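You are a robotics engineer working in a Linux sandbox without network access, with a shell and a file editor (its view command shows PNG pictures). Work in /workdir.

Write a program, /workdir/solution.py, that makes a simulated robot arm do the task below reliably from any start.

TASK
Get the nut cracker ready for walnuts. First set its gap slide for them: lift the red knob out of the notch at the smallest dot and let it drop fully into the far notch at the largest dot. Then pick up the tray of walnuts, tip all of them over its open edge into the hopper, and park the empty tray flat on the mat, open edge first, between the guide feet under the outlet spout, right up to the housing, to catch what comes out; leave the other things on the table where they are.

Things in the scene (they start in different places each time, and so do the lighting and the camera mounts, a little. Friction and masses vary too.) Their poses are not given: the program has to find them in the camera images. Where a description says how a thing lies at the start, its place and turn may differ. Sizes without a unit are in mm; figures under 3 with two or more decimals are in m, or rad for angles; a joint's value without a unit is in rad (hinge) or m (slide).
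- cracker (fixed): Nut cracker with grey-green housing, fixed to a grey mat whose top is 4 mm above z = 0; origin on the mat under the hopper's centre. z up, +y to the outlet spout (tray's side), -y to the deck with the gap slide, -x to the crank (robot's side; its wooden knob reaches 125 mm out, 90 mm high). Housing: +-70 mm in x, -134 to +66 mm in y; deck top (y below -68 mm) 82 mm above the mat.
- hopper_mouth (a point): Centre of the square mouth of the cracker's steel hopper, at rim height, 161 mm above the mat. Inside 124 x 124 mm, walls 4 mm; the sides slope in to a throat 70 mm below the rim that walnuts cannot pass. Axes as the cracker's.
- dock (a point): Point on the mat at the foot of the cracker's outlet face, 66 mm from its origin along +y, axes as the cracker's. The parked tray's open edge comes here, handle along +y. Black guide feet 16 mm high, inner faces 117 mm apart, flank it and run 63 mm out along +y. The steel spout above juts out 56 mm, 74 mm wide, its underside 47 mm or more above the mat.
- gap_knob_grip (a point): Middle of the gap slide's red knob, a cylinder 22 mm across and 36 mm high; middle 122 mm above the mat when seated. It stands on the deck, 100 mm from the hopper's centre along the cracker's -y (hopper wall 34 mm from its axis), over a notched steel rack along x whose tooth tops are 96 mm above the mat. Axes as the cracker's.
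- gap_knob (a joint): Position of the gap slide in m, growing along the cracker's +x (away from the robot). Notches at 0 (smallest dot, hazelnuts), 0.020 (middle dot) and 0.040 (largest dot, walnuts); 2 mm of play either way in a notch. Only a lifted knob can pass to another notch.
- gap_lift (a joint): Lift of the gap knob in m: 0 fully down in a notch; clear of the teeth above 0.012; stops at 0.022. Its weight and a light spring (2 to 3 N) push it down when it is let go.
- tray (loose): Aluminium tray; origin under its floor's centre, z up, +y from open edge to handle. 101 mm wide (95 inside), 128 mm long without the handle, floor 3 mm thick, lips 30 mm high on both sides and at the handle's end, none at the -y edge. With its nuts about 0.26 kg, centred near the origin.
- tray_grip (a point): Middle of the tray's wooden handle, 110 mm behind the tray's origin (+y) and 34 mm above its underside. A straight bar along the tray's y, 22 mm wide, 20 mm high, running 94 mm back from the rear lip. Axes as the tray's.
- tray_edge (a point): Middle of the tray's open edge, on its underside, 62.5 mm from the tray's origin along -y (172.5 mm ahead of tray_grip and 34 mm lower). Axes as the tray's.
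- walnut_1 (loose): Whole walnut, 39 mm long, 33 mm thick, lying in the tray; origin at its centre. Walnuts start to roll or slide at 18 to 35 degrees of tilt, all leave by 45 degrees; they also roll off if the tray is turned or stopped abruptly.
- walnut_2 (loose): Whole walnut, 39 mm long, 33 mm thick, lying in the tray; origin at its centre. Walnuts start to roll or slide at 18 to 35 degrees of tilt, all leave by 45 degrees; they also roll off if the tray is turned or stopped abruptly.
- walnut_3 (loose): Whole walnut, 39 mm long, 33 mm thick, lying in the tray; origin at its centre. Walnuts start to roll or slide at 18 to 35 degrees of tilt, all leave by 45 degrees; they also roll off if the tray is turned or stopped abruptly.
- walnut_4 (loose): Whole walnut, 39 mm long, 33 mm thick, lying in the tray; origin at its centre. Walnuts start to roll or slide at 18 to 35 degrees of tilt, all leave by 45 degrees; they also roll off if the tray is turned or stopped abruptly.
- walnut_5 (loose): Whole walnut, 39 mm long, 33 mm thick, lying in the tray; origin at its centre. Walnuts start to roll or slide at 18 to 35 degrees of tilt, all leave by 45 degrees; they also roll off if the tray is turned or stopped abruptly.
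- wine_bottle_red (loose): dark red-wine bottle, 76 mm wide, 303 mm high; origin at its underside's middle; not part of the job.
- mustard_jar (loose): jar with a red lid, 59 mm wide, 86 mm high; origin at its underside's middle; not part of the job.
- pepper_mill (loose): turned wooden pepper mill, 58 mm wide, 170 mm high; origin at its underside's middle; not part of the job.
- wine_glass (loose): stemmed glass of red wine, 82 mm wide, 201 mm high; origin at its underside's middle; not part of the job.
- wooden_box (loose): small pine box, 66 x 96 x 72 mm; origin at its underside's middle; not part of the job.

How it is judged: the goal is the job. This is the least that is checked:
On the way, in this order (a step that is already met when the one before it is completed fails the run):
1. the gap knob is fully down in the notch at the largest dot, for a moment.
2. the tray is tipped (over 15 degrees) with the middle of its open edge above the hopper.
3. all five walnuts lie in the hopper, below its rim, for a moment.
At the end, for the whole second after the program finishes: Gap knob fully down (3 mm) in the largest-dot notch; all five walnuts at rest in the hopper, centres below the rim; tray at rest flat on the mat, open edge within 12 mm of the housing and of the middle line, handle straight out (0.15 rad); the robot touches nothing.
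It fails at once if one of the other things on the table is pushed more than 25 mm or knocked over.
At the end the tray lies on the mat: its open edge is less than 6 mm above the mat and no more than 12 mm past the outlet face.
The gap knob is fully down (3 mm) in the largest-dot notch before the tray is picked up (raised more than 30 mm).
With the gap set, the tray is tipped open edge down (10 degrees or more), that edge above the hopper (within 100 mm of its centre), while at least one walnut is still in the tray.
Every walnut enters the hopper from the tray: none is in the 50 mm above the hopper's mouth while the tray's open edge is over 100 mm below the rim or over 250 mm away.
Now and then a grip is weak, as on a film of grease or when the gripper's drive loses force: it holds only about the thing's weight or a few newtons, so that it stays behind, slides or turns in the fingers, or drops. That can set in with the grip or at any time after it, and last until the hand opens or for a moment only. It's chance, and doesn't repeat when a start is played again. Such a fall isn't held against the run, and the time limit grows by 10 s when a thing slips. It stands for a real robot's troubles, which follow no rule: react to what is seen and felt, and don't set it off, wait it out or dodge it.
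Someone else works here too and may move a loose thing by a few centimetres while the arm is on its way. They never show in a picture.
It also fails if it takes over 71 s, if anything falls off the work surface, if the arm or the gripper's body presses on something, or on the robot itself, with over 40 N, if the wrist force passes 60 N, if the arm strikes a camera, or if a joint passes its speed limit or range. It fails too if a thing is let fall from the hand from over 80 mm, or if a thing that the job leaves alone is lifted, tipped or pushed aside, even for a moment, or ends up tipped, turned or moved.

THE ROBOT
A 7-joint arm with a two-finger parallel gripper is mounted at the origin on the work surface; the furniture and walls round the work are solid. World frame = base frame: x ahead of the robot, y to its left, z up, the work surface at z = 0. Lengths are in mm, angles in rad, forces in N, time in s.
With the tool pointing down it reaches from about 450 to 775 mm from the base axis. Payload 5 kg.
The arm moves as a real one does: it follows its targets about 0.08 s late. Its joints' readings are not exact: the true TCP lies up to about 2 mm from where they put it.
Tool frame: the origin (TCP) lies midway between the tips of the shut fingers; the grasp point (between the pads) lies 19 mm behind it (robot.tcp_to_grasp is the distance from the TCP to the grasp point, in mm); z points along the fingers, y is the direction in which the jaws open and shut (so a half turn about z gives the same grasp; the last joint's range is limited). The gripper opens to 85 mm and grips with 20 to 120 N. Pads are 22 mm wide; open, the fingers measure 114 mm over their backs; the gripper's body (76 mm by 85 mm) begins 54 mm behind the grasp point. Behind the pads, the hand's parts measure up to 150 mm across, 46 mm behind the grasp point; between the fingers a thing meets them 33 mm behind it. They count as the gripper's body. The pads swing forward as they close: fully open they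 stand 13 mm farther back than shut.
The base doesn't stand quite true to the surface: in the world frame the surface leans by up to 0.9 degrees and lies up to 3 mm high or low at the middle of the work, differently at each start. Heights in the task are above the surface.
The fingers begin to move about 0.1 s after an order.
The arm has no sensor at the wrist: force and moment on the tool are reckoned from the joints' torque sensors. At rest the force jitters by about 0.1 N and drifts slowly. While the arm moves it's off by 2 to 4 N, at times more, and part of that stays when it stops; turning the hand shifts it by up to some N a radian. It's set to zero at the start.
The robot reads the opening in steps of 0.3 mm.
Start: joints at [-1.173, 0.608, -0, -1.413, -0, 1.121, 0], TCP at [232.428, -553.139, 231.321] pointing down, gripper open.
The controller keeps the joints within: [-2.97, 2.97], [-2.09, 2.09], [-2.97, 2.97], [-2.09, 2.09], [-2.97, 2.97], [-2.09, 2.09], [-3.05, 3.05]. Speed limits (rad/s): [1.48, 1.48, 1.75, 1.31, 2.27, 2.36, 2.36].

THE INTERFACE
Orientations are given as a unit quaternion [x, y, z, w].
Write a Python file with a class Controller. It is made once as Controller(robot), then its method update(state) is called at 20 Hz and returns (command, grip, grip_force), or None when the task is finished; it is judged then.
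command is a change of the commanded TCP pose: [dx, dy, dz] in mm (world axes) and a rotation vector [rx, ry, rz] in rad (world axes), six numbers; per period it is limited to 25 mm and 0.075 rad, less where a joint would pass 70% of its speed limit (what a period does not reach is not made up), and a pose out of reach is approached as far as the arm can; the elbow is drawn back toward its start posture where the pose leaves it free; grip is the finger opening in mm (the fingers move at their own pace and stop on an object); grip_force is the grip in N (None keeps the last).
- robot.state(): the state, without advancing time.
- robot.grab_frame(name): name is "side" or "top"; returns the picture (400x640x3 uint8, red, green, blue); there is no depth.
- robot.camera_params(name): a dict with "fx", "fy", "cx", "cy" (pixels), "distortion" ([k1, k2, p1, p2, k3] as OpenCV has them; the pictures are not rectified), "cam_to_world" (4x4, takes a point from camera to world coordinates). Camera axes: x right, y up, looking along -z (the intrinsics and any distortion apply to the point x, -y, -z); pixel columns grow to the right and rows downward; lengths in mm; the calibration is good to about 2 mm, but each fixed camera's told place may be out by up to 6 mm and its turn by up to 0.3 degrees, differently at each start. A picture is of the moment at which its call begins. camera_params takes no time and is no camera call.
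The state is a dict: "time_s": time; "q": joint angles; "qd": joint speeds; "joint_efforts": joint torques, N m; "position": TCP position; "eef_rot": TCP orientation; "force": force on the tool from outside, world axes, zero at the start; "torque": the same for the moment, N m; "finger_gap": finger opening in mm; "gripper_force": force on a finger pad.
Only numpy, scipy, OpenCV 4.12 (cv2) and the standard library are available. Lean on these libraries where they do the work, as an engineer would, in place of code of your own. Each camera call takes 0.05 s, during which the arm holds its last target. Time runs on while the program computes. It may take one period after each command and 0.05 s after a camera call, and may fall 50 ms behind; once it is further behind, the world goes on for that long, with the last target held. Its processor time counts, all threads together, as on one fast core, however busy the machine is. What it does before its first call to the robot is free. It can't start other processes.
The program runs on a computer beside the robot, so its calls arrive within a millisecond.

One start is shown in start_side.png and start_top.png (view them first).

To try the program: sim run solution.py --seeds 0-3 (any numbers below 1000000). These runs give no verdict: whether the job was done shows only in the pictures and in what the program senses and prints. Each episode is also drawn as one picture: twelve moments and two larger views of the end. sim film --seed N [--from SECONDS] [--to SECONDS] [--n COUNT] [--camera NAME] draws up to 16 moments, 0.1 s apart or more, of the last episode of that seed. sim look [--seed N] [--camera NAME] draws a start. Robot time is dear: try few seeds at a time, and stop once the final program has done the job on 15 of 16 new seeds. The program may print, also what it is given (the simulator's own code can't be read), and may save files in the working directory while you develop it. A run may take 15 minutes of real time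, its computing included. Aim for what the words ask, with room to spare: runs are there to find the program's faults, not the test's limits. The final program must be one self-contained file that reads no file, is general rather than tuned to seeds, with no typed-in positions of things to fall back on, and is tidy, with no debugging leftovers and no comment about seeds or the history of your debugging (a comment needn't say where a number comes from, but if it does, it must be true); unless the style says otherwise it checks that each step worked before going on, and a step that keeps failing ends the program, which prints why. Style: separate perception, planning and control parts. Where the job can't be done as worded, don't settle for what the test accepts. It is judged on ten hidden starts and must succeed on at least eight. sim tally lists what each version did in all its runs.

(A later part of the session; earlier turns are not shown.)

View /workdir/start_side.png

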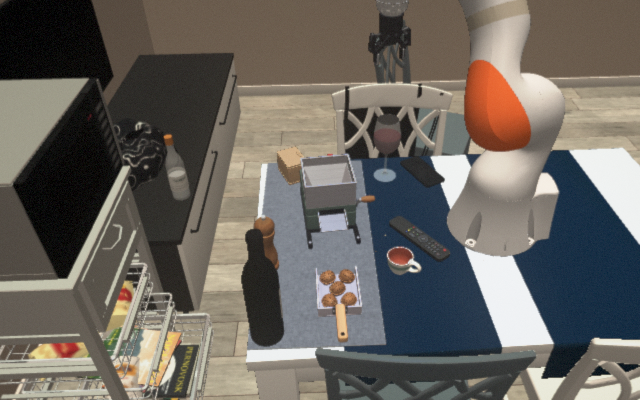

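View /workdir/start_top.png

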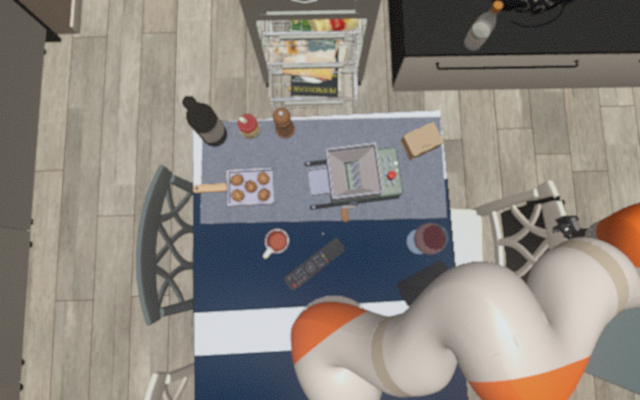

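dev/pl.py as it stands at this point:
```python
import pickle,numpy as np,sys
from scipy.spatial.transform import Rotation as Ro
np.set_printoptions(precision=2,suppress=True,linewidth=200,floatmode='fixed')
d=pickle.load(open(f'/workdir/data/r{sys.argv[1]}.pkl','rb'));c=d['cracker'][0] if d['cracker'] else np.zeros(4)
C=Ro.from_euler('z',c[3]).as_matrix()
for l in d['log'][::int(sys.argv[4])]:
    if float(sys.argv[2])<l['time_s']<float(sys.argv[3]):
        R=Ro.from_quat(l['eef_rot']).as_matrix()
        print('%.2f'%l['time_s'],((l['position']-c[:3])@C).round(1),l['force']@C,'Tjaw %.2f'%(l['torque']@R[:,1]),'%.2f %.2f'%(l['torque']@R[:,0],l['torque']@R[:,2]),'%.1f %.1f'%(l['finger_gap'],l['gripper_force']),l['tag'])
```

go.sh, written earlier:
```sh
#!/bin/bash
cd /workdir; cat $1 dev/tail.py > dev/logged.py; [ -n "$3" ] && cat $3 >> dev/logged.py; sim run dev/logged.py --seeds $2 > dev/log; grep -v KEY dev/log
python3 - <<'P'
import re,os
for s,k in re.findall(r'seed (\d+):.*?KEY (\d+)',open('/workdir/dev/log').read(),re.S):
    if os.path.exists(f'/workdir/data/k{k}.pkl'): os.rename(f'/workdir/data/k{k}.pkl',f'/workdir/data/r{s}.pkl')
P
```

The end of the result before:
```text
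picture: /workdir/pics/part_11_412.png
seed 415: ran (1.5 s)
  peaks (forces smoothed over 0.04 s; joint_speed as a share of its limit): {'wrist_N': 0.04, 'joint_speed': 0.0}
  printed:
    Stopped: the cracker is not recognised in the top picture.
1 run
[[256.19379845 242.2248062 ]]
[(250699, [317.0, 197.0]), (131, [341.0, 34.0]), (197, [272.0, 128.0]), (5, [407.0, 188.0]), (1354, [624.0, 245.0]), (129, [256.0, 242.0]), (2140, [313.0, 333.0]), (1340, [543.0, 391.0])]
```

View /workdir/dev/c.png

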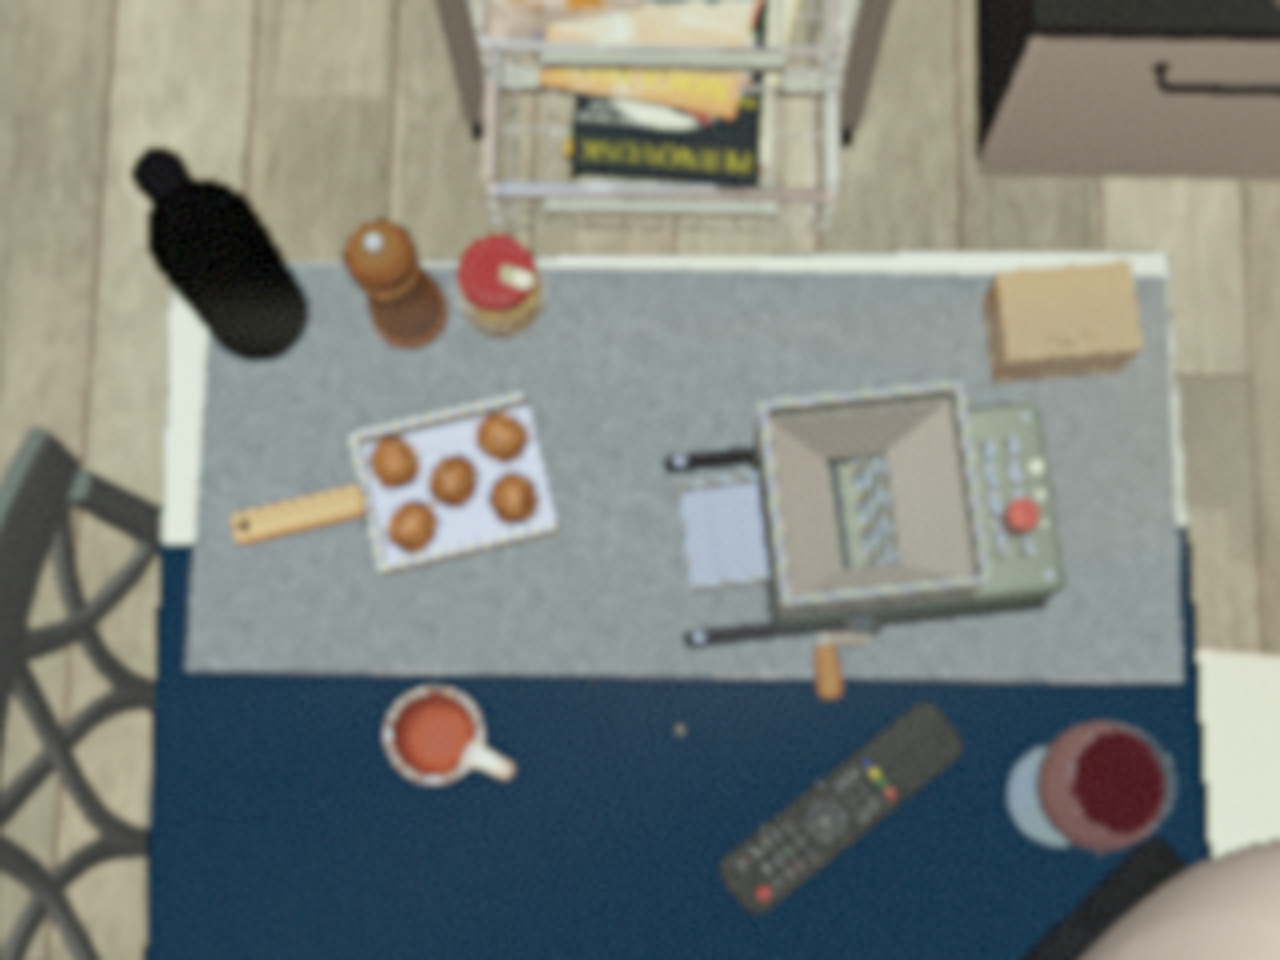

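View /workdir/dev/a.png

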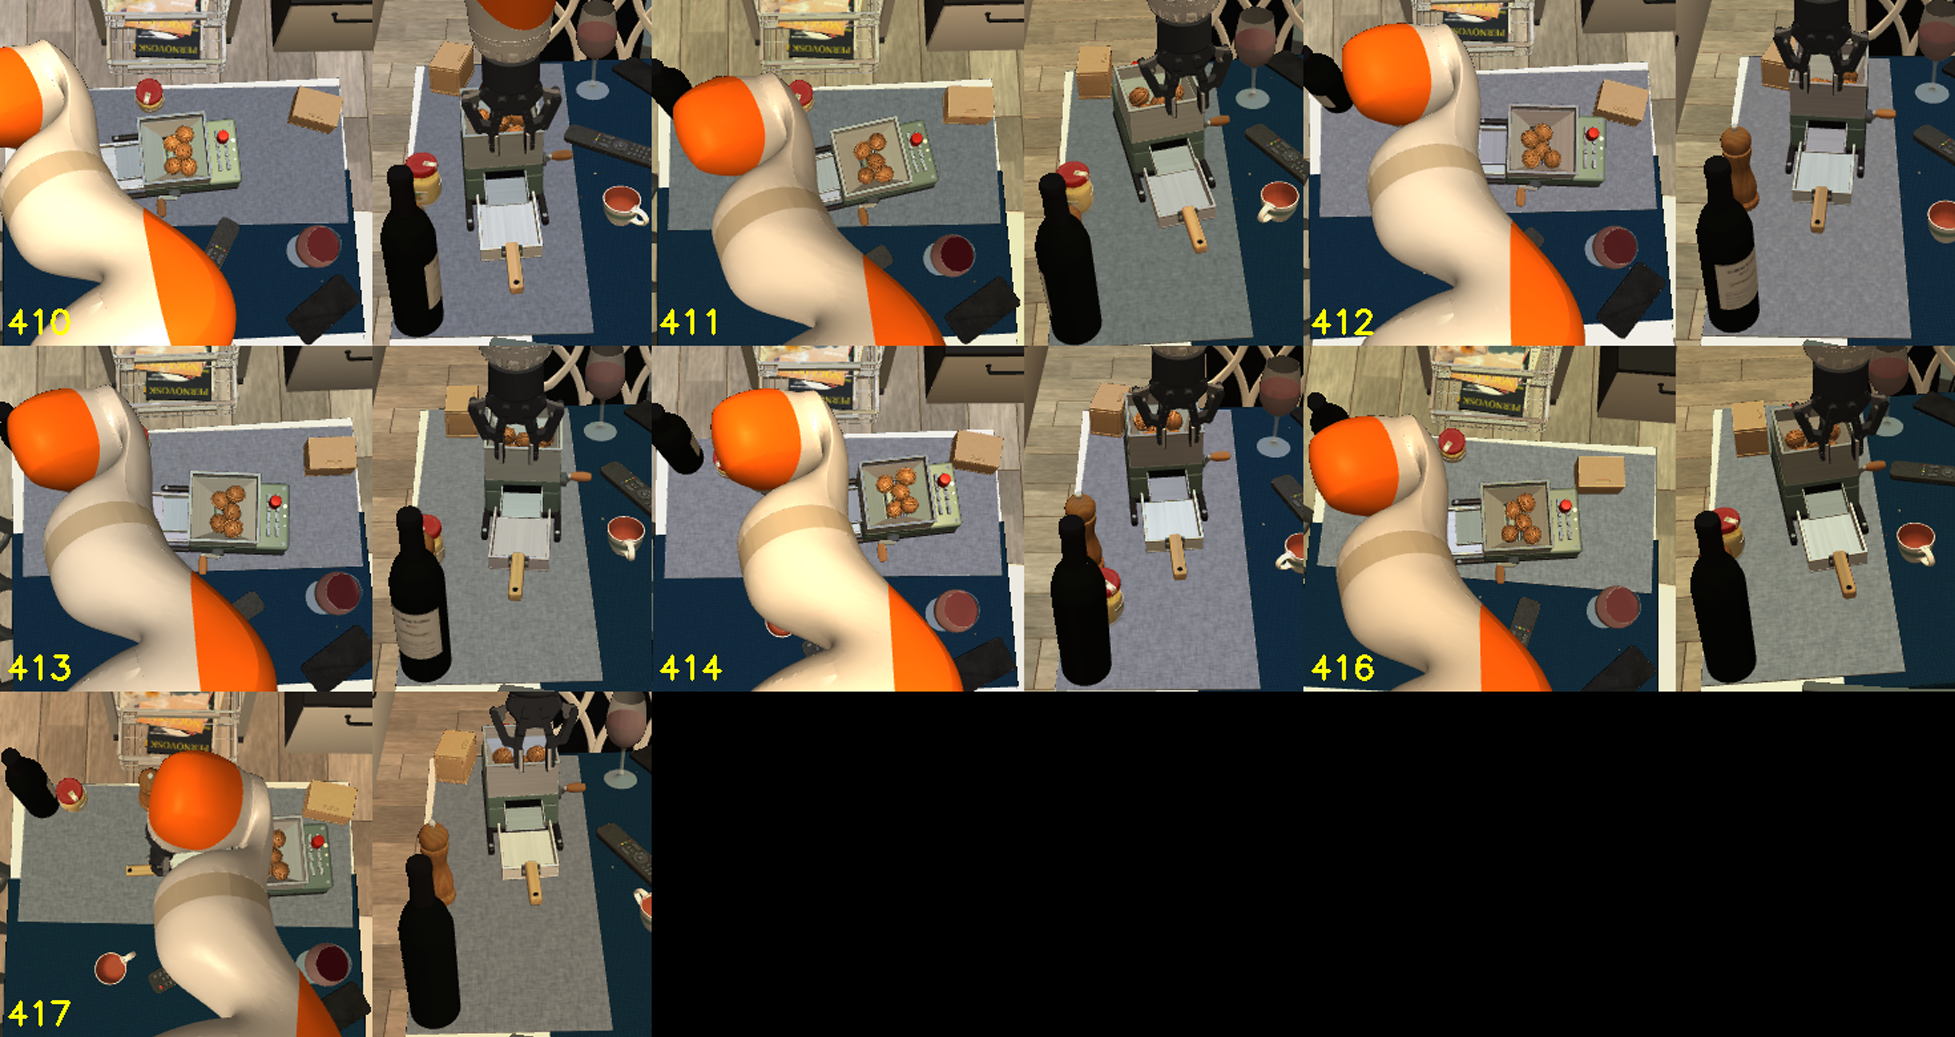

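```bash
cd /workdir && cat > dev/t8.py <<'P'
import pickle,cv2,sys,glob,numpy as np
sys.path.insert(0,'/workdir')
from solution import *
np.set_printoptions(precision=2,suppress=True,linewidth=200)
def spots(T):
    red=T.channels[...,RED]; z=T.ZOOM
    blob=cv2.GaussianBlur(red,(0,0),2.5*z)-cv2.GaussianBlur(red,(0,0),6*z)
    pk=np.argwhere((blob==cv2.dilate(blob,np.ones((15,15),np.uint8)))&(blob>0.1))
    return (pk[:,::-1]+0.5)/z-0.5, blob[pk[:,0],pk[:,1]]
for f in sorted(glob.glob('data/r*.pkl')):
    d=pickle.load(open(f,'rb'))
    cam=Camera(d['params']['top']);F=[x for n,i,x in d['frames'] if n=='top']
    T=View('top',cam,F[:2]); p,v=spots(T)
    knobs=cam.on_plane(p,MAT_Z+KNOB_TOP-4)
    yaws=span(1,0.02)
    sc=CRACKER['top'].scores(T,poses_through((NOTCHES[0],KNOB_Y,KNOB_TOP-4),knobs,yaws)).reshape(len(p),-1).max(1)
    k=sc.argmax(); old=T.red_spots(); e=np.linalg.norm(old-p[k],axis=1).min()
    r,g,b=T.rgb[round(p[k][1]),round(p[k][0])]
    print(f[5:-4],len(p),'blob %.2f'%v[k],'score %.2f next %.2f'%tuple(np.sort(sc)[::-1][:2]),'px diff %.2f'%e,'r/g %.2f'%(r/g))
P
python3 dev/t8.py
```

View /workdir/pics/part_11_412.png

```bash
cd /workdir && dev/go.sh solution.py 412; python3 dev/pl.py 412 26 36 1 | cut -c1-130
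```

```text
r0 38 blob 0.50 score 0.58 next 0.09 px diff 0.34 r/g 2.69
r1 40 blob 0.52 score 0.45 next 0.10 px diff 0.23 r/g 2.96
r10 33 blob 0.41 score 0.46 next 0.08 px diff 0.35 r/g 2.26
r100 29 blob 0.40 score 0.47 next 0.13 px diff 0.40 r/g 2.22
r101 40 blob 0.47 score 0.44 next 0.12 px diff 0.30 r/g 2.55
r102 32 blob 0.40 score 0.53 next 0.10 px diff 0.53 r/g 2.42
r103 36 blob 0.50 score 0.52 next 0.09 px diff 0.18 r/g 2.65
r104 40 blob 0.45 score 0.46 next 0.11 px diff 0.21 r/g 2.43
r105 37 blob 0.44 score 0.55 next 0.11 px diff 0.53 r/g 2.36
r106 32 blob 0.57 score 0.51 next 0.12 px diff 0.22 r/g 3.16
r107 36 blob 0.51 score 0.47 next 0.16 px diff 0.28 r/g 2.92
r11 37 blob 0.56 score 0.59 next 0.11 px diff 0.30 r/g 3.68
r15 30 blob 0.34 score 0.46 next 0.10 px diff 0.27 r/g 1.93
r16 37 blob 0.48 score 0.44 next 0.12 px diff 0.35 r/g 2.65
r17 31 blob 0.43 score 0.47 next 0.10 px diff 0.22 r/g 2.48
r18 38 blob 0.49 score 0.54 next 0.10 px diff 0.40 r/g 2.97
r19 33 blob 0.45 score 0.51 next 0.13 px diff 0.40 r/g 2.57
r2 38 blob 0.53 score 0.50 next 0.09 px diff 0.09 r/g 3.29
r3 39 blob 0.41 score 0.48 next 0.10 px diff 0.21 r/g 2.14
r304 30 blob 0.38 score 0.42 next 0.09 px diff 0.23 r/g 2.26
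r311 38 blob 0.47 score 0.50 next 0.10 px diff 0.35 r/g 2.85
r313 37 blob 0.48 score 0.38 next 0.09 px diff 0.14 r/g 2.60
r316 41 blob 0.53 score 0.38 next 0.09 px diff 0.10 r/g 3.14
r343 37 blob 0.56 score 0.36 next 0.09 px diff 0.09 r/g 3.60
r4 31 blob 0.49 score 0.46 next 0.17 px diff 0.09 r/g 2.59
r401 27 blob 0.40 score 0.49 next 0.13 px diff 0.32 r/g 2.27
r405 34 blob 0.50 score 0.57 next 0.14 px diff 0.16 r/g 2.81
r415 33 blob 0.27 score 0.52 next 0.11 px diff 158.53 r/g 1.75
r5 36 blob 0.43 score 0.42 next 0.16 px diff 0.10 r/g 2.15
r6 30 blob 0.36 score 0.48 next 0.10 px diff 0.17 r/g 2.01
r7 33 blob 0.47 score 0.38 next 0.19 px diff 0.19 r/g 2.40
r8 37 blob 0.46 score 0.56 next 0.17 px diff 0.12 r/g 2.29
r9 35 blob 0.45 score 0.44 next 0.12 px diff 0.08 r/g 2.23
```

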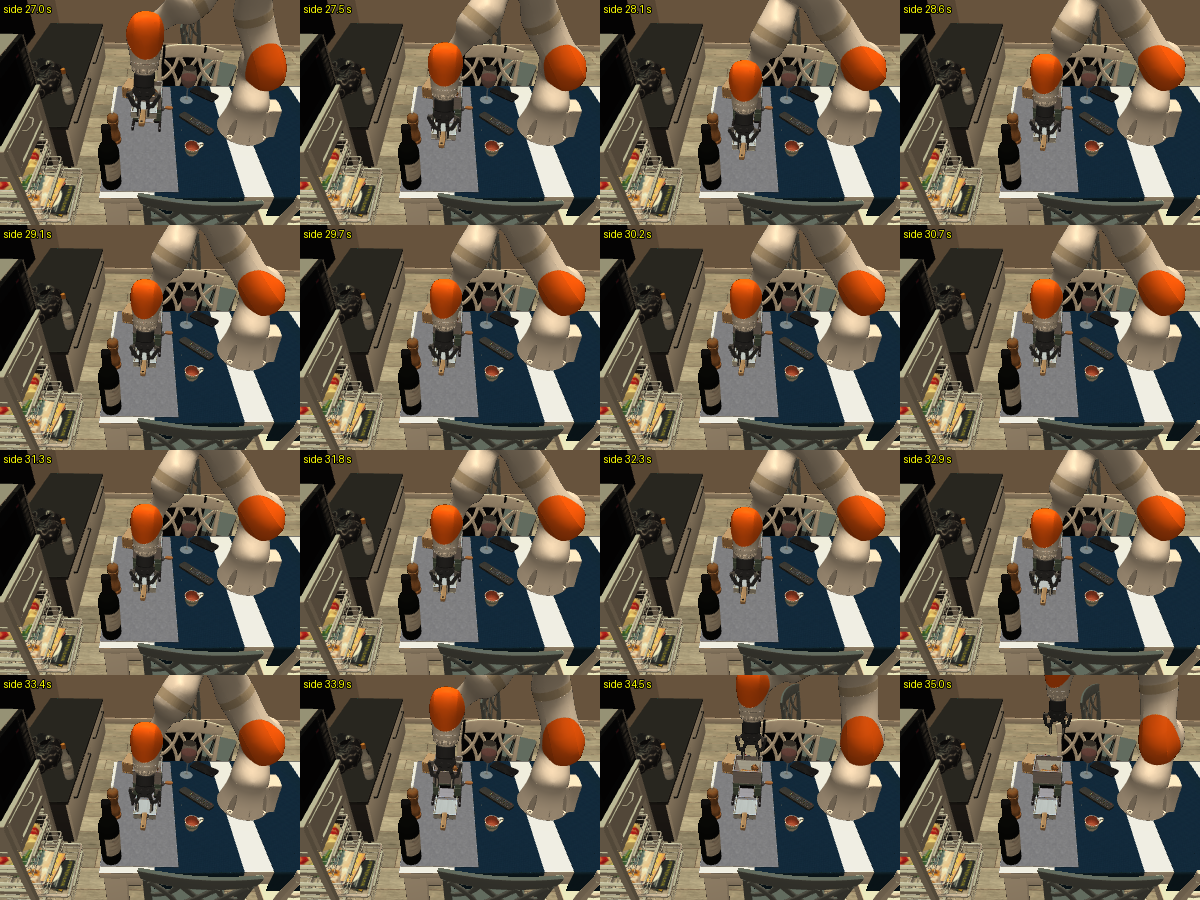

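```text
seed 412: ran (37.72 s, 0.57 s of it while the program computed)
  peaks (forces smoothed over 0.04 s; joint_speed as a share of its limit): {'wrist_N': 20.96, 'joint_speed': 0.67}
  printed:
    m0.99 m0.97 sw -0.02 hopper 3.89
    sw -0.04 hopper 3.89
    down [ 0.1 80.8  3.5] lean 0.36 0
    parked [-1.3 -0.7] -0.005
    knob 17.3
    hopper 3.88
    hopper 3.88
    No walnut is seen outside the hopper; one is taken to lie under the others.
    Done: the gap is set, the walnuts are in the hopper and the tray is parked.
seed 412 drawn, picture: /workdir/pics/film_105_412.png
1 run
26.03 [  0.50 244.50 221.20] [-0.46  4.16 -1.60] Tjaw 0.65 -0.17 -0.47 19.9 123.6 pour_and_park/pour/settle/wait/send
26.08 [  0.50 244.90 220.30] [-0.38  3.80 -1.74] Tjaw 0.62 -0.14 -0.44 19.9 123.6 pour_and_park/pour/settle/wait/send
26.13 [  0.50 245.00 220.00] [-0.25  2.93 -1.50] Tjaw 0.59 -0.15 -0.43 19.9 123.6 pour_and_park/pour/settle/wait/send
26.18 [  0.50 245.00 219.90] [-0.31  2.64 -1.20] Tjaw 0.59 -0.19 -0.45 19.9 123.6 pour_and_park/pour/settle/wait/send
26.23 [  0.60 244.90 219.90] [-0.19  2.29 -1.17] Tjaw 0.57 -0.18 -0.43 19.9 123.6 pour_and_park/park/move/follow/send
26.38 [  0.60 244.90 219.90] [-0.35  2.44 -1.19] Tjaw 0.57 -0.18 -0.44 19.9 123.6 pour_and_park/park/move/follow/send
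26.43 [  0.60 245.50 220.10] [-0.54  2.52 -1.26] Tjaw 0.55 -0.15 -0.44 19.9 123.6 pour_and_park/park/move/follow/send
26.48 [  0.60 247.10 220.50] [-0.88  2.00 -1.55] Tjaw 0.45 -0.04 -0.42 19.9 123.6 pour_and_park/park/move/follow/send
26.53 [  0.50 249.80 221.10] [-1.06  2.48 -3.77] Tjaw 0.32 0.37 -0.48 19.9 123.6 pour_and_park/park/move/follow/send
26.58 [  0.40 253.50 222.10] [-0.59  2.28 -3.40] Tjaw 0.28 0.25 -0.43 19.9 123.6 pour_and_park/park/move/follow/send
26.63 [  0.30 258.00 223.20] [-1.09  2.73 -1.91] Tjaw 0.40 0.09 -0.55 19.9 123.6 pour_and_park/park/move/follow/send
26.68 [  0.30 263.10 224.50] [-0.35  1.91 -1.42] Tjaw 0.28 -0.04 -0.37 19.9 123.6 pour_and_park/park/move/follow/send
26.73 [  0.20 268.70 226.00] [-1.46  2.79 -2.38] Tjaw 0.25 0.33 -0.57 19.9 123.6 pour_and_park/park/move/follow/send
26.78 [  0.10 274.40 227.50] [-1.31  3.00 -3.87] Tjaw 0.10 0.58 -0.58 19.9 123.6 pour_and_park/park/move/follow/send
26.83 [  0.10 280.00 228.90] [-0.59  3.01 -2.15] Tjaw 0.19 0.22 -0.56 19.9 123.6 pour_and_park/park/move/follow/send
26.88 [  0.00 285.50 230.30] [-0.36  3.46 -1.50] Tjaw 0.23 0.13 -0.62 19.9 123.7 pour_and_park/park/move/follow/send
26.93 [  0.10 290.40 231.00] [-0.30  3.83 -0.41] Tjaw 0.21 0.22 -0.66 19.9 123.7 pour_and_park/park/move/follow/send
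26.98 [  0.10 294.80 229.90] [ 0.89  3.30 -0.71] Tjaw 0.03 0.13 -0.44 19.9 123.7 pour_and_park/park/move/follow/send
27.03 [  0.20 298.20 226.30] [-0.63  4.20 -0.15] Tjaw 0.15 0.31 -0.70 19.9 123.7 pour_and_park/park/move/follow/send
27.08 [  0.20 300.50 220.20] [-0.58  4.20  0.38] Tjaw 0.22 0.19 -0.75 19.9 123.7 pour_and_park/park/move/follow/send
27.13 [  0.30 301.60 211.70] [-1.00  3.73  0.01] Tjaw 0.13 0.25 -0.71 19.9 123.7 pour_and_park/park/move/follow/send
27.18 [  0.30 302.10 201.40] [-0.25  2.86  0.20] Tjaw 0.06 0.02 -0.56 19.9 123.7 pour_and_park/park/move/follow/send
27.23 [  0.30 302.20 189.50] [ 0.50  3.02 -0.15] Tjaw 0.04 -0.05 -0.51 19.9 123.7 pour_and_park/park/move/follow/send
27.28 [  0.30 302.30 176.50] [-1.17  3.93  0.37] Tjaw 0.24 0.09 -0.82 19.9 123.7 pour_and_park/park/move/follow/send
27.33 [  0.30 302.30 162.70] [ 0.46  3.06 -0.88] Tjaw 0.03 -0.03 -0.52 19.9 123.6 pour_and_park/park/move/follow/send
27.38 [  0.30 302.40 148.30] [ 0.70  3.25 -1.13] Tjaw 0.05 -0.09 -0.54 19.9 123.6 pour_and_park/park/move/follow/send
27.43 [  0.30 302.30 133.80] [ 0.49  4.38 -1.14] Tjaw 0.20 -0.03 -0.73 19.9 123.6 pour_and_park/park/move/follow/send
27.48 [  0.20 302.30 119.30] [-0.92  2.67 -2.58] Tjaw -0.12 0.26 -0.49 19.9 123.6 pour_and_park/park/move/follow/send
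27.53 [  0.20 302.30 105.20] [-0.90  3.89 -2.84] Tjaw 0.00 0.36 -0.69 19.9 123.6 pour_and_park/park/move/follow/send
27.58 [  0.20 302.30  91.90] [-0.02  3.40 -1.91] Tjaw 0.10 -0.01 -0.65 19.9 123.6 pour_and_park/park/move/follow/send
27.63 [  0.10 302.30  79.50] [-1.01  2.65 -2.26] Tjaw 0.02 0.08 -0.60 19.9 123.6 pour_and_park/park/move/follow/send
27.68 [  0.00 302.30  68.50] [-0.68  4.93 -3.43] Tjaw 0.15 0.30 -0.87 19.9 123.6 pour_and_park/park/move/follow/send
27.73 [ -0.10 302.20  59.10] [-0.59  3.26 -2.96] Tjaw 0.05 0.11 -0.65 19.9 123.6 pour_and_park/park/move/follow/send
27.78 [ -0.10 302.20  51.60] [ 0.24  2.97 -2.08] Tjaw 0.12 -0.22 -0.60 19.9 123.6 pour_and_park/park/move/follow/send
27.83 [ -0.20 302.20  46.30] [ 0.16  3.73 -3.41] Tjaw 0.09 -0.03 -0.67 19.9 123.6 pour_and_park/park/_l/lower_between_feet/move/fo
27.88 [ -0.20 302.10  43.40] [ 0.03  4.75 -3.57] Tjaw 0.10 0.14 -0.71 19.9 123.6 pour_and_park/park/_l/lower_between_feet/move/fol
27.93 [ -0.20 301.60  42.30] [ 0.08  5.62 -2.35] Tjaw 0.22 0.14 -0.76 19.9 123.6 pour_and_park/park/_l/lower_between_feet/move/fol
27.98 [ -0.10 299.90  42.10] [ 0.45  5.34 -1.49] Tjaw 0.23 0.03 -0.69 19.9 123.6 pour_and_park/park/_l/lower_between_feet/move/fol
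28.03 [ -0.20 296.90  42.00] [-0.15  4.74 -0.34] Tjaw 0.29 -0.08 -0.73 19.9 123.6 pour_and_park/park/_l/lower_between_feet/move/fo
28.08 [ -0.10 292.80  42.00] [-0.94  4.50 -1.18] Tjaw 0.15 0.17 -0.70 19.9 123.6 pour_and_park/park/_l/lower_between_feet/move/fol
28.13 [ -0.00 287.80  42.00] [ 0.51  4.20 -0.90] Tjaw 0.18 -0.08 -0.64 19.9 123.6 pour_and_park/park/_l/lower_between_feet/move/fo
28.18 [  0.00 282.10  42.00] [-0.45  4.75 -1.43] Tjaw 0.18 0.16 -0.77 19.9 123.6 pour_and_park/park/_l/lower_between_feet/move/fol
28.23 [  0.00 276.00  42.00] [-0.21  4.09 -2.19] Tjaw 0.03 0.25 -0.64 19.9 123.6 pour_and_park/park/_l/lower_between_feet/move/fol
28.28 [  0.00 269.80  42.00] [ 0.21  4.55 -2.02] Tjaw 0.13 0.19 -0.78 19.9 123.6 pour_and_park/park/_l/lower_between_feet/move/fol
28.33 [  0.10 263.70  42.00] [ 0.04  3.89 -1.69] Tjaw 0.09 0.16 -0.72 19.9 123.6 pour_and_park/park/_l/lower_between_feet/move/fol
28.38 [  0.10 258.00  42.00] [-0.39  4.48 -1.05] Tjaw 0.23 0.16 -0.92 19.9 123.6 pour_and_park/park/_l/lower_between_feet/move/fol
28.43 [  0.10 252.90  42.00] [ 0.31  3.00 -1.08] Tjaw 0.09 -0.01 -0.69 19.9 123.6 pour_and_park/park/_l/lower_between_feet/move/fo
28.48 [  0.10 248.70  42.00] [-0.02  2.25 -0.85] Tjaw 0.04 -0.04 -0.63 19.9 123.6 pour_and_park/park/_l/lower_between_feet/move/fo
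28.53 [  0.10 245.70  42.00] [-0.13  1.90 -0.55] Tjaw 0.03 -0.07 -0.61 19.9 123.6 pour_and_park/park/_l/lower_between_feet/settle/
28.58 [  0.10 244.00  42.00] [-0.34  2.47 -1.25] Tjaw 0.02 0.07 -0.66 19.9 123.6 pour_and_park/park/_l/lower_between_feet/settle/w
28.63 [  0.10 243.40  42.00] [-0.15  3.22 -1.06] Tjaw 0.10 0.03 -0.67 19.9 123.6 pour_and_park/park/_l/lower_between_feet/settle/w
28.68 [  0.10 243.30  42.00] [-0.29  3.53 -0.89] Tjaw 0.13 0.01 -0.69 19.9 123.6 pour_and_park/park/_l/lower_between_feet/settle/w
28.73 [  0.00 243.30  42.00] [-0.34  3.63 -0.81] Tjaw 0.16 0.01 -0.70 19.9 123.6 pour_and_park/park/_l/lower_between_feet/touch/wa
28.78 [  0.00 243.30  42.00] [-0.16  3.57 -0.76] Tjaw 0.14 0.01 -0.69 19.9 123.6 pour_and_park/park/_l/lower_between_feet/touch/wa
28.83 [  0.00 243.30  42.00] [-0.37  3.48 -0.69] Tjaw 0.15 -0.00 -0.69 19.9 123.6 pour_and_park/park/_l/lower_between_feet/touch/w
28.88 [  0.00 243.30  42.00] [-0.23  3.60 -0.89] Tjaw 0.16 -0.00 -0.69 19.9 123.6 pour_and_park/park/_l/lower_between_feet/touch/s
28.93 [  0.10 243.30  42.00] [-0.27  3.47 -0.37] Tjaw 0.15 -0.01 -0.69 19.9 123.6 pour_and_park/park/_l/lower_between_feet/touch/s
28.98 [  0.10 243.30  41.60] [-0.29  3.46 -0.58] Tjaw 0.14 -0.01 -0.67 19.9 123.6 pour_and_park/park/_l/lower_between_feet/touch/s
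29.03 [  0.00 243.30  40.90] [ 0.10  3.45 -0.46] Tjaw 0.15 -0.07 -0.67 19.9 123.6 pour_and_park/park/_l/lower_between_feet/touch/s
29.08 [  0.00 243.30  40.20] [-0.30  3.02 -0.59] Tjaw 0.12 -0.08 -0.61 19.9 123.6 pour_and_park/park/_l/lower_between_feet/touch/s
29.13 [  0.00 243.30  39.40] [-0.22  2.90 -0.58] Tjaw 0.11 -0.07 -0.60 19.9 123.6 pour_and_park/park/_l/lower_between_feet/touch/s
29.18 [  0.00 243.30  38.70] [-0.48  2.88 -0.29] Tjaw 0.13 -0.10 -0.63 19.9 123.6 pour_and_park/park/_l/lower_between_feet/touch/s
29.23 [  0.00 243.30  38.00] [-0.30  3.28 -0.19] Tjaw 0.18 -0.11 -0.67 19.9 123.6 pour_and_park/park/_l/lower_between_feet/touch/s
29.28 [  0.00 243.30  37.20] [-0.88  3.02 -0.23] Tjaw 0.15 -0.05 -0.66 19.9 123.6 pour_and_park/park/_l/lower_between_feet/touch/s
29.33 [  0.00 243.30  36.50] [-0.36  3.05 -0.50] Tjaw 0.11 -0.07 -0.61 19.9 123.6 pour_and_park/park/_l/lower_between_feet/touch/s
29.38 [  0.00 243.30  35.70] [-0.46  3.59 -0.32] Tjaw 0.20 -0.06 -0.73 19.9 123.6 pour_and_park/park/_l/lower_between_feet/touch/s
29.43 [  0.00 243.30  35.00] [-0.20  4.18 -0.26] Tjaw 0.28 -0.05 -0.82 19.9 123.6 pour_and_park/park/_l/lower_between_feet/touch/s
29.48 [  0.00 243.30  34.20] [-0.33  4.04 -0.24] Tjaw 0.26 -0.06 -0.80 19.9 123.6 pour_and_park/park/_l/lower_between_feet/touch/s
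29.53 [  0.00 243.30  33.50] [ 0.04  4.14 -0.55] Tjaw 0.23 -0.00 -0.79 19.9 123.6 pour_and_park/park/_l/lower_between_feet/touch/s
29.58 [  0.00 243.30  32.70] [ 0.04  3.87 -0.50] Tjaw 0.22 -0.06 -0.75 19.9 123.6 pour_and_park/park/_l/lower_between_feet/touch/s
29.63 [  0.00 243.30  32.00] [ 0.21  4.24 -0.60] Tjaw 0.22 -0.04 -0.75 19.9 123.6 pour_and_park/park/_l/lower_between_feet/touch/s
29.68 [  0.00 243.30  31.30] [-0.19  4.31 -1.08] Tjaw 0.18 0.09 -0.77 19.9 123.6 pour_and_park/park/_l/lower_between_feet/touch/se
29.73 [  0.00 243.30  30.50] [-0.09  3.87 -1.38] Tjaw 0.13 0.08 -0.69 19.9 123.6 pour_and_park/park/_l/lower_between_feet/touch/se
29.78 [  0.00 243.30  29.80] [ 0.10  3.97 -0.87] Tjaw 0.18 -0.03 -0.72 19.9 123.6 pour_and_park/park/_l/lower_between_feet/touch/s
29.83 [  0.00 243.30  29.00] [ 0.55  4.01 -0.82] Tjaw 0.19 -0.08 -0.69 19.9 123.6 pour_and_park/park/_l/lower_between_feet/touch/s
29.88 [  0.00 243.30  28.30] [ 0.39  4.09 -0.71] Tjaw 0.22 -0.08 -0.74 19.9 123.6 pour_and_park/park/_l/lower_between_feet/touch/s
29.93 [  0.00 243.30  27.50] [ 0.35  4.22 -0.53] Tjaw 0.21 -0.09 -0.73 19.9 123.6 pour_and_park/park/_l/lower_between_feet/touch/s
29.98 [  0.00 243.30  26.80] [ 0.00  3.74 -1.17] Tjaw 0.13 0.03 -0.69 19.9 123.6 pour_and_park/park/_l/lower_between_feet/touch/se
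30.03 [  0.00 243.30  26.00] [-0.25  3.43 -0.98] Tjaw 0.11 0.01 -0.64 19.9 123.6 pour_and_park/park/_l/lower_between_feet/touch/se
30.08 [  0.00 243.30  25.30] [ 0.20  2.66 -0.69] Tjaw 0.07 -0.13 -0.54 19.9 123.6 pour_and_park/park/_l/lower_between_feet/touch/s
30.13 [  0.00 243.30  24.60] [ 0.06  3.13 -0.25] Tjaw 0.16 -0.18 -0.63 19.9 123.6 pour_and_park/park/_l/lower_between_feet/touch/s
30.18 [  0.00 243.30  23.80] [ 0.11  3.22 -0.50] Tjaw 0.14 -0.12 -0.62 19.9 123.6 pour_and_park/park/_l/lower_between_feet/touch/s
30.23 [  0.00 243.30  23.10] [-0.39  2.93 -0.02] Tjaw 0.08 -0.08 -0.58 19.9 123.7 pour_and_park/park/_l/lower_between_feet/touch/s
30.28 [  0.00 243.30  22.30] [-0.41  3.79  1.86] Tjaw 0.11 -0.05 -0.66 19.9 124.0 pour_and_park/park/_l/lower_between_feet/touch/s
30.33 [  0.10 243.30  21.60] [-0.43  4.22  3.61] Tjaw 0.06 -0.03 -0.62 19.9 124.3 pour_and_park/park/_l/lower_between_feet/touch/s
30.38 [  0.10 243.40  20.90] [-0.42  4.82  5.20] Tjaw 0.03 -0.01 -0.61 19.9 124.6 pour_and_park/park/_l/lower_between_feet/touch/s
30.43 [  0.10 243.40  20.40] [-0.16  5.22  5.30] Tjaw -0.02 -0.05 -0.66 19.9 124.8 pour_and_park/park/_l/lower_between_feet/touch/
30.48 [  0.10 243.30  20.90] [-0.67  2.30  4.81] Tjaw -0.47 0.05 -0.66 19.9 124.6 pour_and_park/park/_l/lower_between_feet/touch/w
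30.53 [  0.10 243.20  21.40] [-0.89  2.52  3.80] Tjaw -0.34 0.06 -0.69 19.9 124.4 pour_and_park/park/move/follow/send
30.58 [  0.10 243.20  21.70] [-0.82  2.79  2.39] Tjaw -0.28 0.02 -0.74 19.9 124.3 pour_and_park/park/move/follow/send
30.63 [  0.00 243.20  22.50] [-0.49  4.01 -0.01] Tjaw 0.03 0.12 -0.84 19.9 124.0 pour_and_park/park/touch/wait/send
30.68 [  0.00 243.30  23.70] [-0.19  4.53 -0.47] Tjaw 0.21 0.11 -0.79 19.9 123.6 pour_and_park/park/touch/wait/send
30.73 [  0.10 243.30  24.30] [-0.47  4.35 -0.75] Tjaw 0.20 0.12 -0.81 19.9 123.6 pour_and_park/park/touch/wait/send
30.78 [  0.10 243.30  24.50] [-0.27  4.24 -0.89] Tjaw 0.20 0.05 -0.79 19.9 123.6 pour_and_park/park/touch/send
30.83 [  0.00 243.20  24.50] [-0.33  4.75 -0.87] Tjaw 0.25 0.07 -0.81 19.9 123.6 pour_and_park/park/touch/send
30.88 [  0.00 242.70  24.50] [-0.06  4.35 -0.82] Tjaw 0.19 0.03 -0.74 19.9 123.6 pour_and_park/park/touch/send
30.93 [  0.00 241.90  24.50] [-0.03  4.87 -0.88] Tjaw 0.26 0.04 -0.84 19.9 123.6 pour_and_park/park/touch/send
30.98 [  0.00 241.10  24.50] [-0.48  4.32 -1.31] Tjaw 0.17 0.17 -0.80 19.9 123.6 pour_and_park/park/touch/send
31.03 [  0.00 240.20  24.50] [-0.72  3.82 -1.02] Tjaw 0.16 0.11 -0.75 19.9 123.6 pour_and_park/park/touch/send
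31.08 [  0.00 239.30  24.50] [-0.81  4.28 -0.66] Tjaw 0.23 0.11 -0.85 19.9 123.6 pour_and_park/park/touch/send
31.13 [  0.00 238.40  24.50] [-1.07  4.29 -1.02] Tjaw 0.20 0.18 -0.85 19.9 123.6 pour_and_park/park/touch/send
31.18 [  0.00 237.50  24.50] [-0.99  4.33 -1.27] Tjaw 0.18 0.23 -0.82 19.9 123.6 pour_and_park/park/touch/send
31.23 [  0.00 236.60  24.50] [-0.96  4.36 -1.23] Tjaw 0.17 0.21 -0.82 19.9 123.6 pour_and_park/park/touch/send
31.28 [  0.00 235.70  24.50] [-1.27  3.80 -0.71] Tjaw 0.17 0.14 -0.79 19.9 123.6 pour_and_park/park/touch/send
31.33 [  0.00 234.80  24.50] [-1.59  3.52 -0.81] Tjaw 0.13 0.21 -0.76 19.9 123.6 pour_and_park/park/touch/send
31.38 [  0.00 233.90  24.50] [-1.70  4.01 -1.04] Tjaw 0.18 0.24 -0.84 19.9 123.6 pour_and_park/park/touch/send
31.43 [  0.00 233.00  24.50] [-1.31  3.89 -0.51] Tjaw 0.22 0.10 -0.84 19.9 123.6 pour_and_park/park/touch/send
31.48 [  0.00 232.10  24.50] [-1.36  3.51 -0.14] Tjaw 0.21 0.07 -0.80 19.9 123.6 pour_and_park/park/touch/send
31.53 [  0.00 231.20  24.50] [-1.34  3.37  0.16] Tjaw 0.21 -0.00 -0.77 19.9 123.6 pour_and_park/park/touch/send
31.58 [  0.00 230.30  24.50] [-0.83  3.52 -0.41] Tjaw 0.19 0.02 -0.75 19.9 123.6 pour_and_park/park/touch/send
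31.63 [  0.00 229.40  24.50] [-0.73  2.88 -0.68] Tjaw 0.10 -0.01 -0.63 19.9 123.6 pour_and_park/park/touch/send
31.68 [  0.00 228.50  24.50] [-0.91  3.49 -0.71] Tjaw 0.15 0.09 -0.73 19.9 123.6 pour_and_park/park/touch/send
31.73 [  0.00 227.60  24.50] [-0.66  3.79 -0.89] Tjaw 0.15 0.10 -0.73 19.9 123.6 pour_and_park/park/touch/send
31.78 [  0.00 226.70  24.50] [-1.15  3.57 -1.74] Tjaw 0.04 0.26 -0.67 19.9 123.6 pour_and_park/park/touch/send
31.83 [  0.00 225.80  24.50] [-0.82  3.21 -1.81] Tjaw 0.00 0.22 -0.61 19.9 123.6 pour_and_park/park/touch/send
31.88 [  0.00 224.90  24.50] [-0.68  3.33 -1.73] Tjaw 0.00 0.19 -0.60 19.9 123.6 pour_and_park/park/touch/send
31.93 [ -0.10 224.20  24.50] [-2.12 12.01 -0.88] Tjaw 1.78 0.50 -0.83 19.9 123.4 pour_and_park/park/touch/send
31.98 [ -0.30 224.00  24.60] [-0.49 13.85 -0.69] Tjaw 2.26 0.27 -0.93 19.9 123.2 pour_and_park/park/touch/wait/send
32.03 [ -0.10 224.50  24.60] [ 0.09  4.73 -1.68] Tjaw 0.29 0.13 -0.69 19.9 123.5 pour_and_park/park/touch/wait/send
32.08 [  0.00 224.80  24.50] [-0.04  3.63 -1.60] Tjaw 0.07 0.07 -0.61 19.9 123.6 pour_and_park/park/move/follow/send
32.13 [  0.00 224.90  24.50] [-0.17  3.22 -1.16] Tjaw 0.02 0.11 -0.58 19.9 123.6 pour_and_park/park/move/follow/send
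32.18 [  0.10 225.20  24.00] [-0.17  3.15 -1.14] Tjaw 0.02 0.15 -0.60 19.9 123.6 pour_and_park/park/move/follow/send
32.23 [  0.10 225.70  23.00] [-0.22  3.65 -1.37] Tjaw 0.10 0.07 -0.66 19.9 123.6 pour_and_park/park/fingers/wait/send
32.28 [  0.00 226.10  22.10] [-0.02  2.74  0.23] Tjaw -0.25 0.04 -0.59 19.9 124.0 pour_and_park/park/fingers/wait/send
32.33 [  0.10 226.30  21.70] [-0.09  2.78  1.19] Tjaw -0.35 0.09 -0.63 19.9 124.1 pour_and_park/park/fingers/wait/send
32.38 [  0.10 226.40  21.60] [-0.20  3.61  1.07] Tjaw 0.12 0.07 -0.66 25.7 0.0 pour_and_park/park/fingers/wait/send
32.43 [  0.10 226.40  21.60] [-0.14  3.45  1.07] Tjaw 0.13 0.05 -0.66 33.2 0.0 pour_and_park/park/fingers/wait/send
32.48 [  0.10 226.40  21.60] [-0.08  3.53  0.92] Tjaw 0.11 0.05 -0.65 35.8 0.0 pour_and_park/park/fingers/wait/send
32.53 [  0.10 226.40  21.60] [-0.16  3.53  1.09] Tjaw 0.12 0.06 -0.65 36.1 0.0 pour_and_park/inspect/move/follow/send
32.58 [  0.00 226.40  21.70] [-0.06  3.49  0.25] Tjaw 0.10 0.05 -0.65 36.1 0.0 pour_and_park/inspect/move/follow/send
32.63 [ -0.00 226.40  22.70] [-0.88  3.77 -0.65] Tjaw 0.10 0.17 -0.72 36.1 0.0 pour_and_park/inspect/move/follow/send
32.68 [ -0.10 226.40  25.70] [-1.02  2.94 -1.49] Tjaw -0.05 0.21 -0.56 36.1 0.0 pour_and_park/inspect/move/follow/send
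32.73 [ -0.10 226.40  31.00] [ 0.37  2.11 -1.93] Tjaw -0.18 0.05 -0.32 36.1 0.0 pour_and_park/inspect/move/follow/send
32.78 [ -0.10 226.40  38.50] [ 0.12  3.33 -1.74] Tjaw -0.05 0.18 -0.53 36.1 0.0 pour_and_park/inspect/move/follow/send
32.83 [ -0.00 226.40  48.00] [ 0.18  3.32 -1.76] Tjaw -0.09 0.19 -0.50 36.1 0.0 pour_and_park/inspect/move/follow/send
32.88 [  0.00 226.40  59.40] [-0.21  4.26 -0.85] Tjaw 0.10 0.23 -0.73 36.1 0.0 pour_and_park/inspect/move/follow/send
32.93 [  0.10 226.40  72.20] [-0.65  4.81 -0.32] Tjaw 0.19 0.29 -0.88 36.1 0.0 pour_and_park/inspect/move/follow/send
32.98 [  0.20 226.40  86.20] [-0.61  3.56  0.22] Tjaw 0.11 0.13 -0.69 36.1 0.0 pour_and_park/inspect/move/follow/send
33.03 [  0.20 226.40 101.20] [-1.18  3.12  0.19] Tjaw 0.03 0.23 -0.63 36.1 0.0 pour_and_park/inspect/move/follow/send
33.08 [  0.30 226.40 116.80] [-0.37  2.60  0.82] Tjaw -0.01 0.04 -0.50 36.1 0.0 pour_and_park/inspect/move/follow/send
33.13 [  0.30 226.40 132.90] [-0.10  4.19  0.53] Tjaw 0.14 0.17 -0.73 36.1 0.0 pour_and_park/inspect/move/follow/send
33.18 [  0.40 226.40 149.10] [-1.09  4.55  1.26] Tjaw 0.22 0.22 -0.85 36.1 0.0 pour_and_park/inspect/move/follow/send
33.23 [  0.40 226.40 165.20] [-0.24  2.68  1.18] Tjaw -0.00 0.05 -0.50 36.1 0.0 pour_and_park/inspect/move/follow/send
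33.28 [  0.40 226.40 180.80] [-0.73  3.01  1.59] Tjaw 0.06 0.14 -0.60 36.1 0.0 pour_and_park/inspect/move/follow/send
33.33 [  0.40 226.40 195.80] [-0.71  2.69  1.91] Tjaw 0.04 0.08 -0.55 36.1 0.0 pour_and_park/inspect/move/follow/send
33.38 [  0.40 226.50 209.90] [-0.01  3.07  2.24] Tjaw 0.10 -0.03 -0.57 36.1 0.0 pour_and_park/inspect/move/follow/send
33.43 [  0.40 226.40 222.80] [-0.19  3.85  1.59] Tjaw 0.09 0.22 -0.67 36.1 0.0 pour_and_park/inspect/move/follow/send
33.48 [  0.40 226.40 234.10] [-1.29  4.32  1.62] Tjaw 0.11 0.43 -0.78 36.1 0.0 pour_and_park/inspect/move/follow/send
33.53 [  0.40 226.40 243.80] [-0.91  4.71  1.37] Tjaw 0.11 0.47 -0.80 36.1 0.0 pour_and_park/inspect/move/follow/send
33.58 [  0.30 226.40 251.40] [-0.95  3.59  3.16] Tjaw 0.17 0.15 -0.72 36.1 0.0 pour_and_park/inspect/move/follow/send
33.63 [  0.30 226.40 256.70] [-1.11  3.06  4.13] Tjaw 0.21 0.02 -0.69 36.1 0.0 pour_and_park/inspect/wait/send
33.68 [  0.30 226.40 259.60] [-1.09  3.97  3.31] Tjaw 0.26 0.12 -0.82 36.1 0.0 pour_and_park/inspect/wait/send
33.73 [  0.20 226.40 260.70] [-1.66  3.80  2.12] Tjaw 0.20 0.22 -0.82 36.1 0.0 retry/take_stock/survey/travel/move/follow/send
33.98 [  0.10 226.40 261.00] [-1.49  4.06  1.32] Tjaw 0.18 0.26 -0.85 36.1 0.0 retry/take_stock/survey/travel/move/follow/send
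34.03 [  0.10 226.20 261.00] [-1.61  4.89  1.18] Tjaw 0.25 0.29 -0.88 36.1 0.0 retry/take_stock/survey/travel/move/follow/send
34.08 [ -0.10 225.10 261.00] [-1.56  5.86  1.52] Tjaw 0.35 0.26 -0.96 36.1 0.0 retry/take_stock/survey/travel/move/follow/send
34.13 [ -0.40 222.50 261.10] [-1.43  5.46  0.94] Tjaw 0.27 0.27 -0.86 36.1 0.0 retry/take_stock/survey/travel/move/follow/send
34.18 [ -0.80 218.30 261.20] [-0.12  5.52  0.65] Tjaw 0.23 0.15 -0.75 36.1 0.0 retry/take_stock/survey/travel/move/follow/send
34.23 [ -1.40 212.30 261.40] [-0.98  6.39  0.21] Tjaw 0.28 0.42 -0.94 36.1 0.0 retry/take_stock/survey/travel/move/follow/send
34.28 [ -2.20 204.70 261.70] [-0.23  5.14  1.70] Tjaw 0.33 -0.02 -0.78 36.1 0.0 retry/take_stock/survey/travel/move/follow/send
34.33 [ -3.10 195.60 262.00] [0.20 5.78 0.97] Tjaw 0.35 0.07 -0.84 36.1 0.0 retry/take_stock/survey/travel/move/follow/send
34.38 [ -4.20 185.10 262.30] [-0.44  4.18  0.17] Tjaw 0.09 0.22 -0.59 36.1 0.0 retry/take_stock/survey/travel/move/follow/send
34.43 [ -5.40 173.30 262.70] [-0.49  4.91  1.74] Tjaw 0.34 -0.02 -0.77 36.1 0.0 retry/take_stock/survey/travel/move/follow/send
34.48 [ -6.70 160.40 263.10] [-1.13  4.04  0.82] Tjaw 0.17 0.19 -0.68 36.1 0.0 retry/take_stock/survey/travel/move/follow/send
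34.53 [ -8.10 146.40 263.50] [-0.32  4.63  2.54] Tjaw 0.44 -0.19 -0.80 36.1 0.0 retry/take_stock/survey/travel/move/follow/send
34.58 [ -9.60 131.40 264.00] [-0.62  4.58 -0.23] Tjaw 0.16 0.31 -0.69 36.1 0.0 retry/take_stock/survey/travel/move/follow/send
34.63 [-11.20 115.50 264.50] [-0.78  3.98  1.09] Tjaw 0.27 0.09 -0.70 36.1 0.0 retry/take_stock/survey/travel/move/follow/send
34.68 [-12.90  98.90 265.00] [-0.13  3.42  0.80] Tjaw 0.18 0.02 -0.55 36.1 0.0 retry/take_stock/survey/travel/move/follow/send
34.73 [-14.70  81.70 265.50] [1.01 3.88 1.80] Tjaw 0.34 -0.33 -0.59 36.1 0.0 retry/take_stock/survey/travel/move/follow/send
34.78 [-16.50  63.90 266.10] [0.47 3.42 0.52] Tjaw 0.18 -0.04 -0.50 36.1 0.0 retry/take_stock/survey/travel/move/follow/send
34.83 [-18.40  45.70 266.70] [0.35 4.20 1.15] Tjaw 0.38 -0.12 -0.70 36.1 0.0 retry/take_stock/survey/travel/move/follow/send
34.88 [-20.30  27.10 267.30] [-0.44  3.84  1.56] Tjaw 0.38 -0.06 -0.69 36.1 0.0 retry/take_stock/survey/travel/move/follow/send
34.93 [-22.30   8.40 267.90] [-1.28  4.44  0.56] Tjaw 0.39 0.21 -0.83 36.1 0.0 retry/take_stock/survey/travel/move/follow/send
34.98 [-24.20 -10.50 268.50] [-0.39  3.02  0.92] Tjaw 0.27 -0.02 -0.57 36.1 0.0 retry/take_stock/survey/travel/move/follow/send
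35.03 [-26.20 -29.30 269.10] [-1.16  3.78 -0.20] Tjaw 0.30 0.33 -0.76 36.1 0.0 retry/take_stock/survey/travel/move/follow/send
35.08 [-28.20 -48.10 269.70] [-0.35  2.81  0.69] Tjaw 0.27 -0.03 -0.54 36.1 0.0 retry/take_stock/survey/travel/move/follow/send
35.13 [-30.10 -66.60 270.30] [-0.35  3.28  1.28] Tjaw 0.41 -0.10 -0.66 36.1 0.0 retry/take_stock/survey/travel/move/follow/send
35.18 [-32.00 -84.90 270.80] [0.31 2.73 1.69] Tjaw 0.39 -0.28 -0.53 36.1 0.0 retry/take_stock/survey/travel/move/follow/send
35.23 [ -33.90 -102.70  271.40] [-0.44  3.70  0.30] Tjaw 0.43 0.06 -0.74 36.1 0.0 retry/take_stock/survey/travel/move/follow/send
35.28 [ -35.70 -119.90  271.90] [-0.01  3.44  1.28] Tjaw 0.47 -0.18 -0.67 36.1 0.0 retry/take_stock/survey/travel/move/follow/send
35.33 [ -37.50 -136.60  272.50] [0.15 3.54 1.13] Tjaw 0.51 -0.16 -0.71 36.1 0.0 retry/take_stock/survey/travel/move/follow/send
35.38 [ -39.20 -152.50  273.00] [-1.41  3.38 -0.45] Tjaw 0.41 0.28 -0.78 36.1 0.0 retry/take_stock/survey/travel/move/follow/send
35.43 [ -40.80 -167.50  273.50] [-0.62  3.30  0.90] Tjaw 0.52 -0.08 -0.73 36.1 0.0 retry/take_stock/survey/travel/move/follow/send
35.48 [ -42.30 -181.60  273.90] [-0.11  1.98  0.97] Tjaw 0.36 -0.14 -0.50 36.1 0.0 retry/take_stock/survey/travel/move/follow/send
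35.53 [ -43.60 -194.60  274.30] [-0.49  2.61  1.29] Tjaw 0.47 -0.15 -0.62 36.1 0.0 retry/take_stock/survey/travel/move/follow/send
35.58 [ -44.90 -206.40  274.70] [-1.57  2.00  1.82] Tjaw 0.46 -0.10 -0.62 36.1 0.0 retry/take_stock/survey/travel/move/follow/send
35.63 [ -46.10 -216.90  275.00] [-0.46  2.50  0.26] Tjaw 0.43 0.02 -0.63 36.1 0.0 retry/take_stock/survey/travel/move/follow/send
35.68 [ -47.00 -226.10  275.30] [-0.73  1.52  1.17] Tjaw 0.37 -0.12 -0.51 36.1 0.0 retry/take_stock/survey/travel/move/follow/send
35.73 [ -47.90 -233.70  275.50] [-0.90  2.44  0.35] Tjaw 0.46 0.04 -0.68 36.1 0.0 retry/take_stock/survey/travel/move/follow/send
35.78 [ -48.50 -239.80  275.70] [-1.02  3.09  0.93] Tjaw 0.60 -0.05 -0.81 36.1 0.0 retry/take_stock/survey/travel/move/follow/send
35.83 [ -49.00 -244.10  275.90] [-0.90  3.52  0.04] Tjaw 0.61 0.09 -0.88 36.1 0.0 retry/take_stock/survey/travel/move/follow/send
35.88 [ -49.30 -246.70  275.90] [-1.27  3.78 -0.86] Tjaw 0.58 0.28 -0.92 36.1 0.0 retry/take_stock/survey/settle/wait/send
35.93 [ -49.40 -247.70  276.00] [-1.20  4.55 -0.66] Tjaw 0.63 0.26 -0.93 36.1 0.0 retry/take_stock/survey/settle/wait/send
35.98 [ -49.40 -248.00  276.00] [-1.23  4.58 -0.64] Tjaw 0.63 0.24 -0.91 36.1 0.0 retry/take_stock/survey/settle/wait/send
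```

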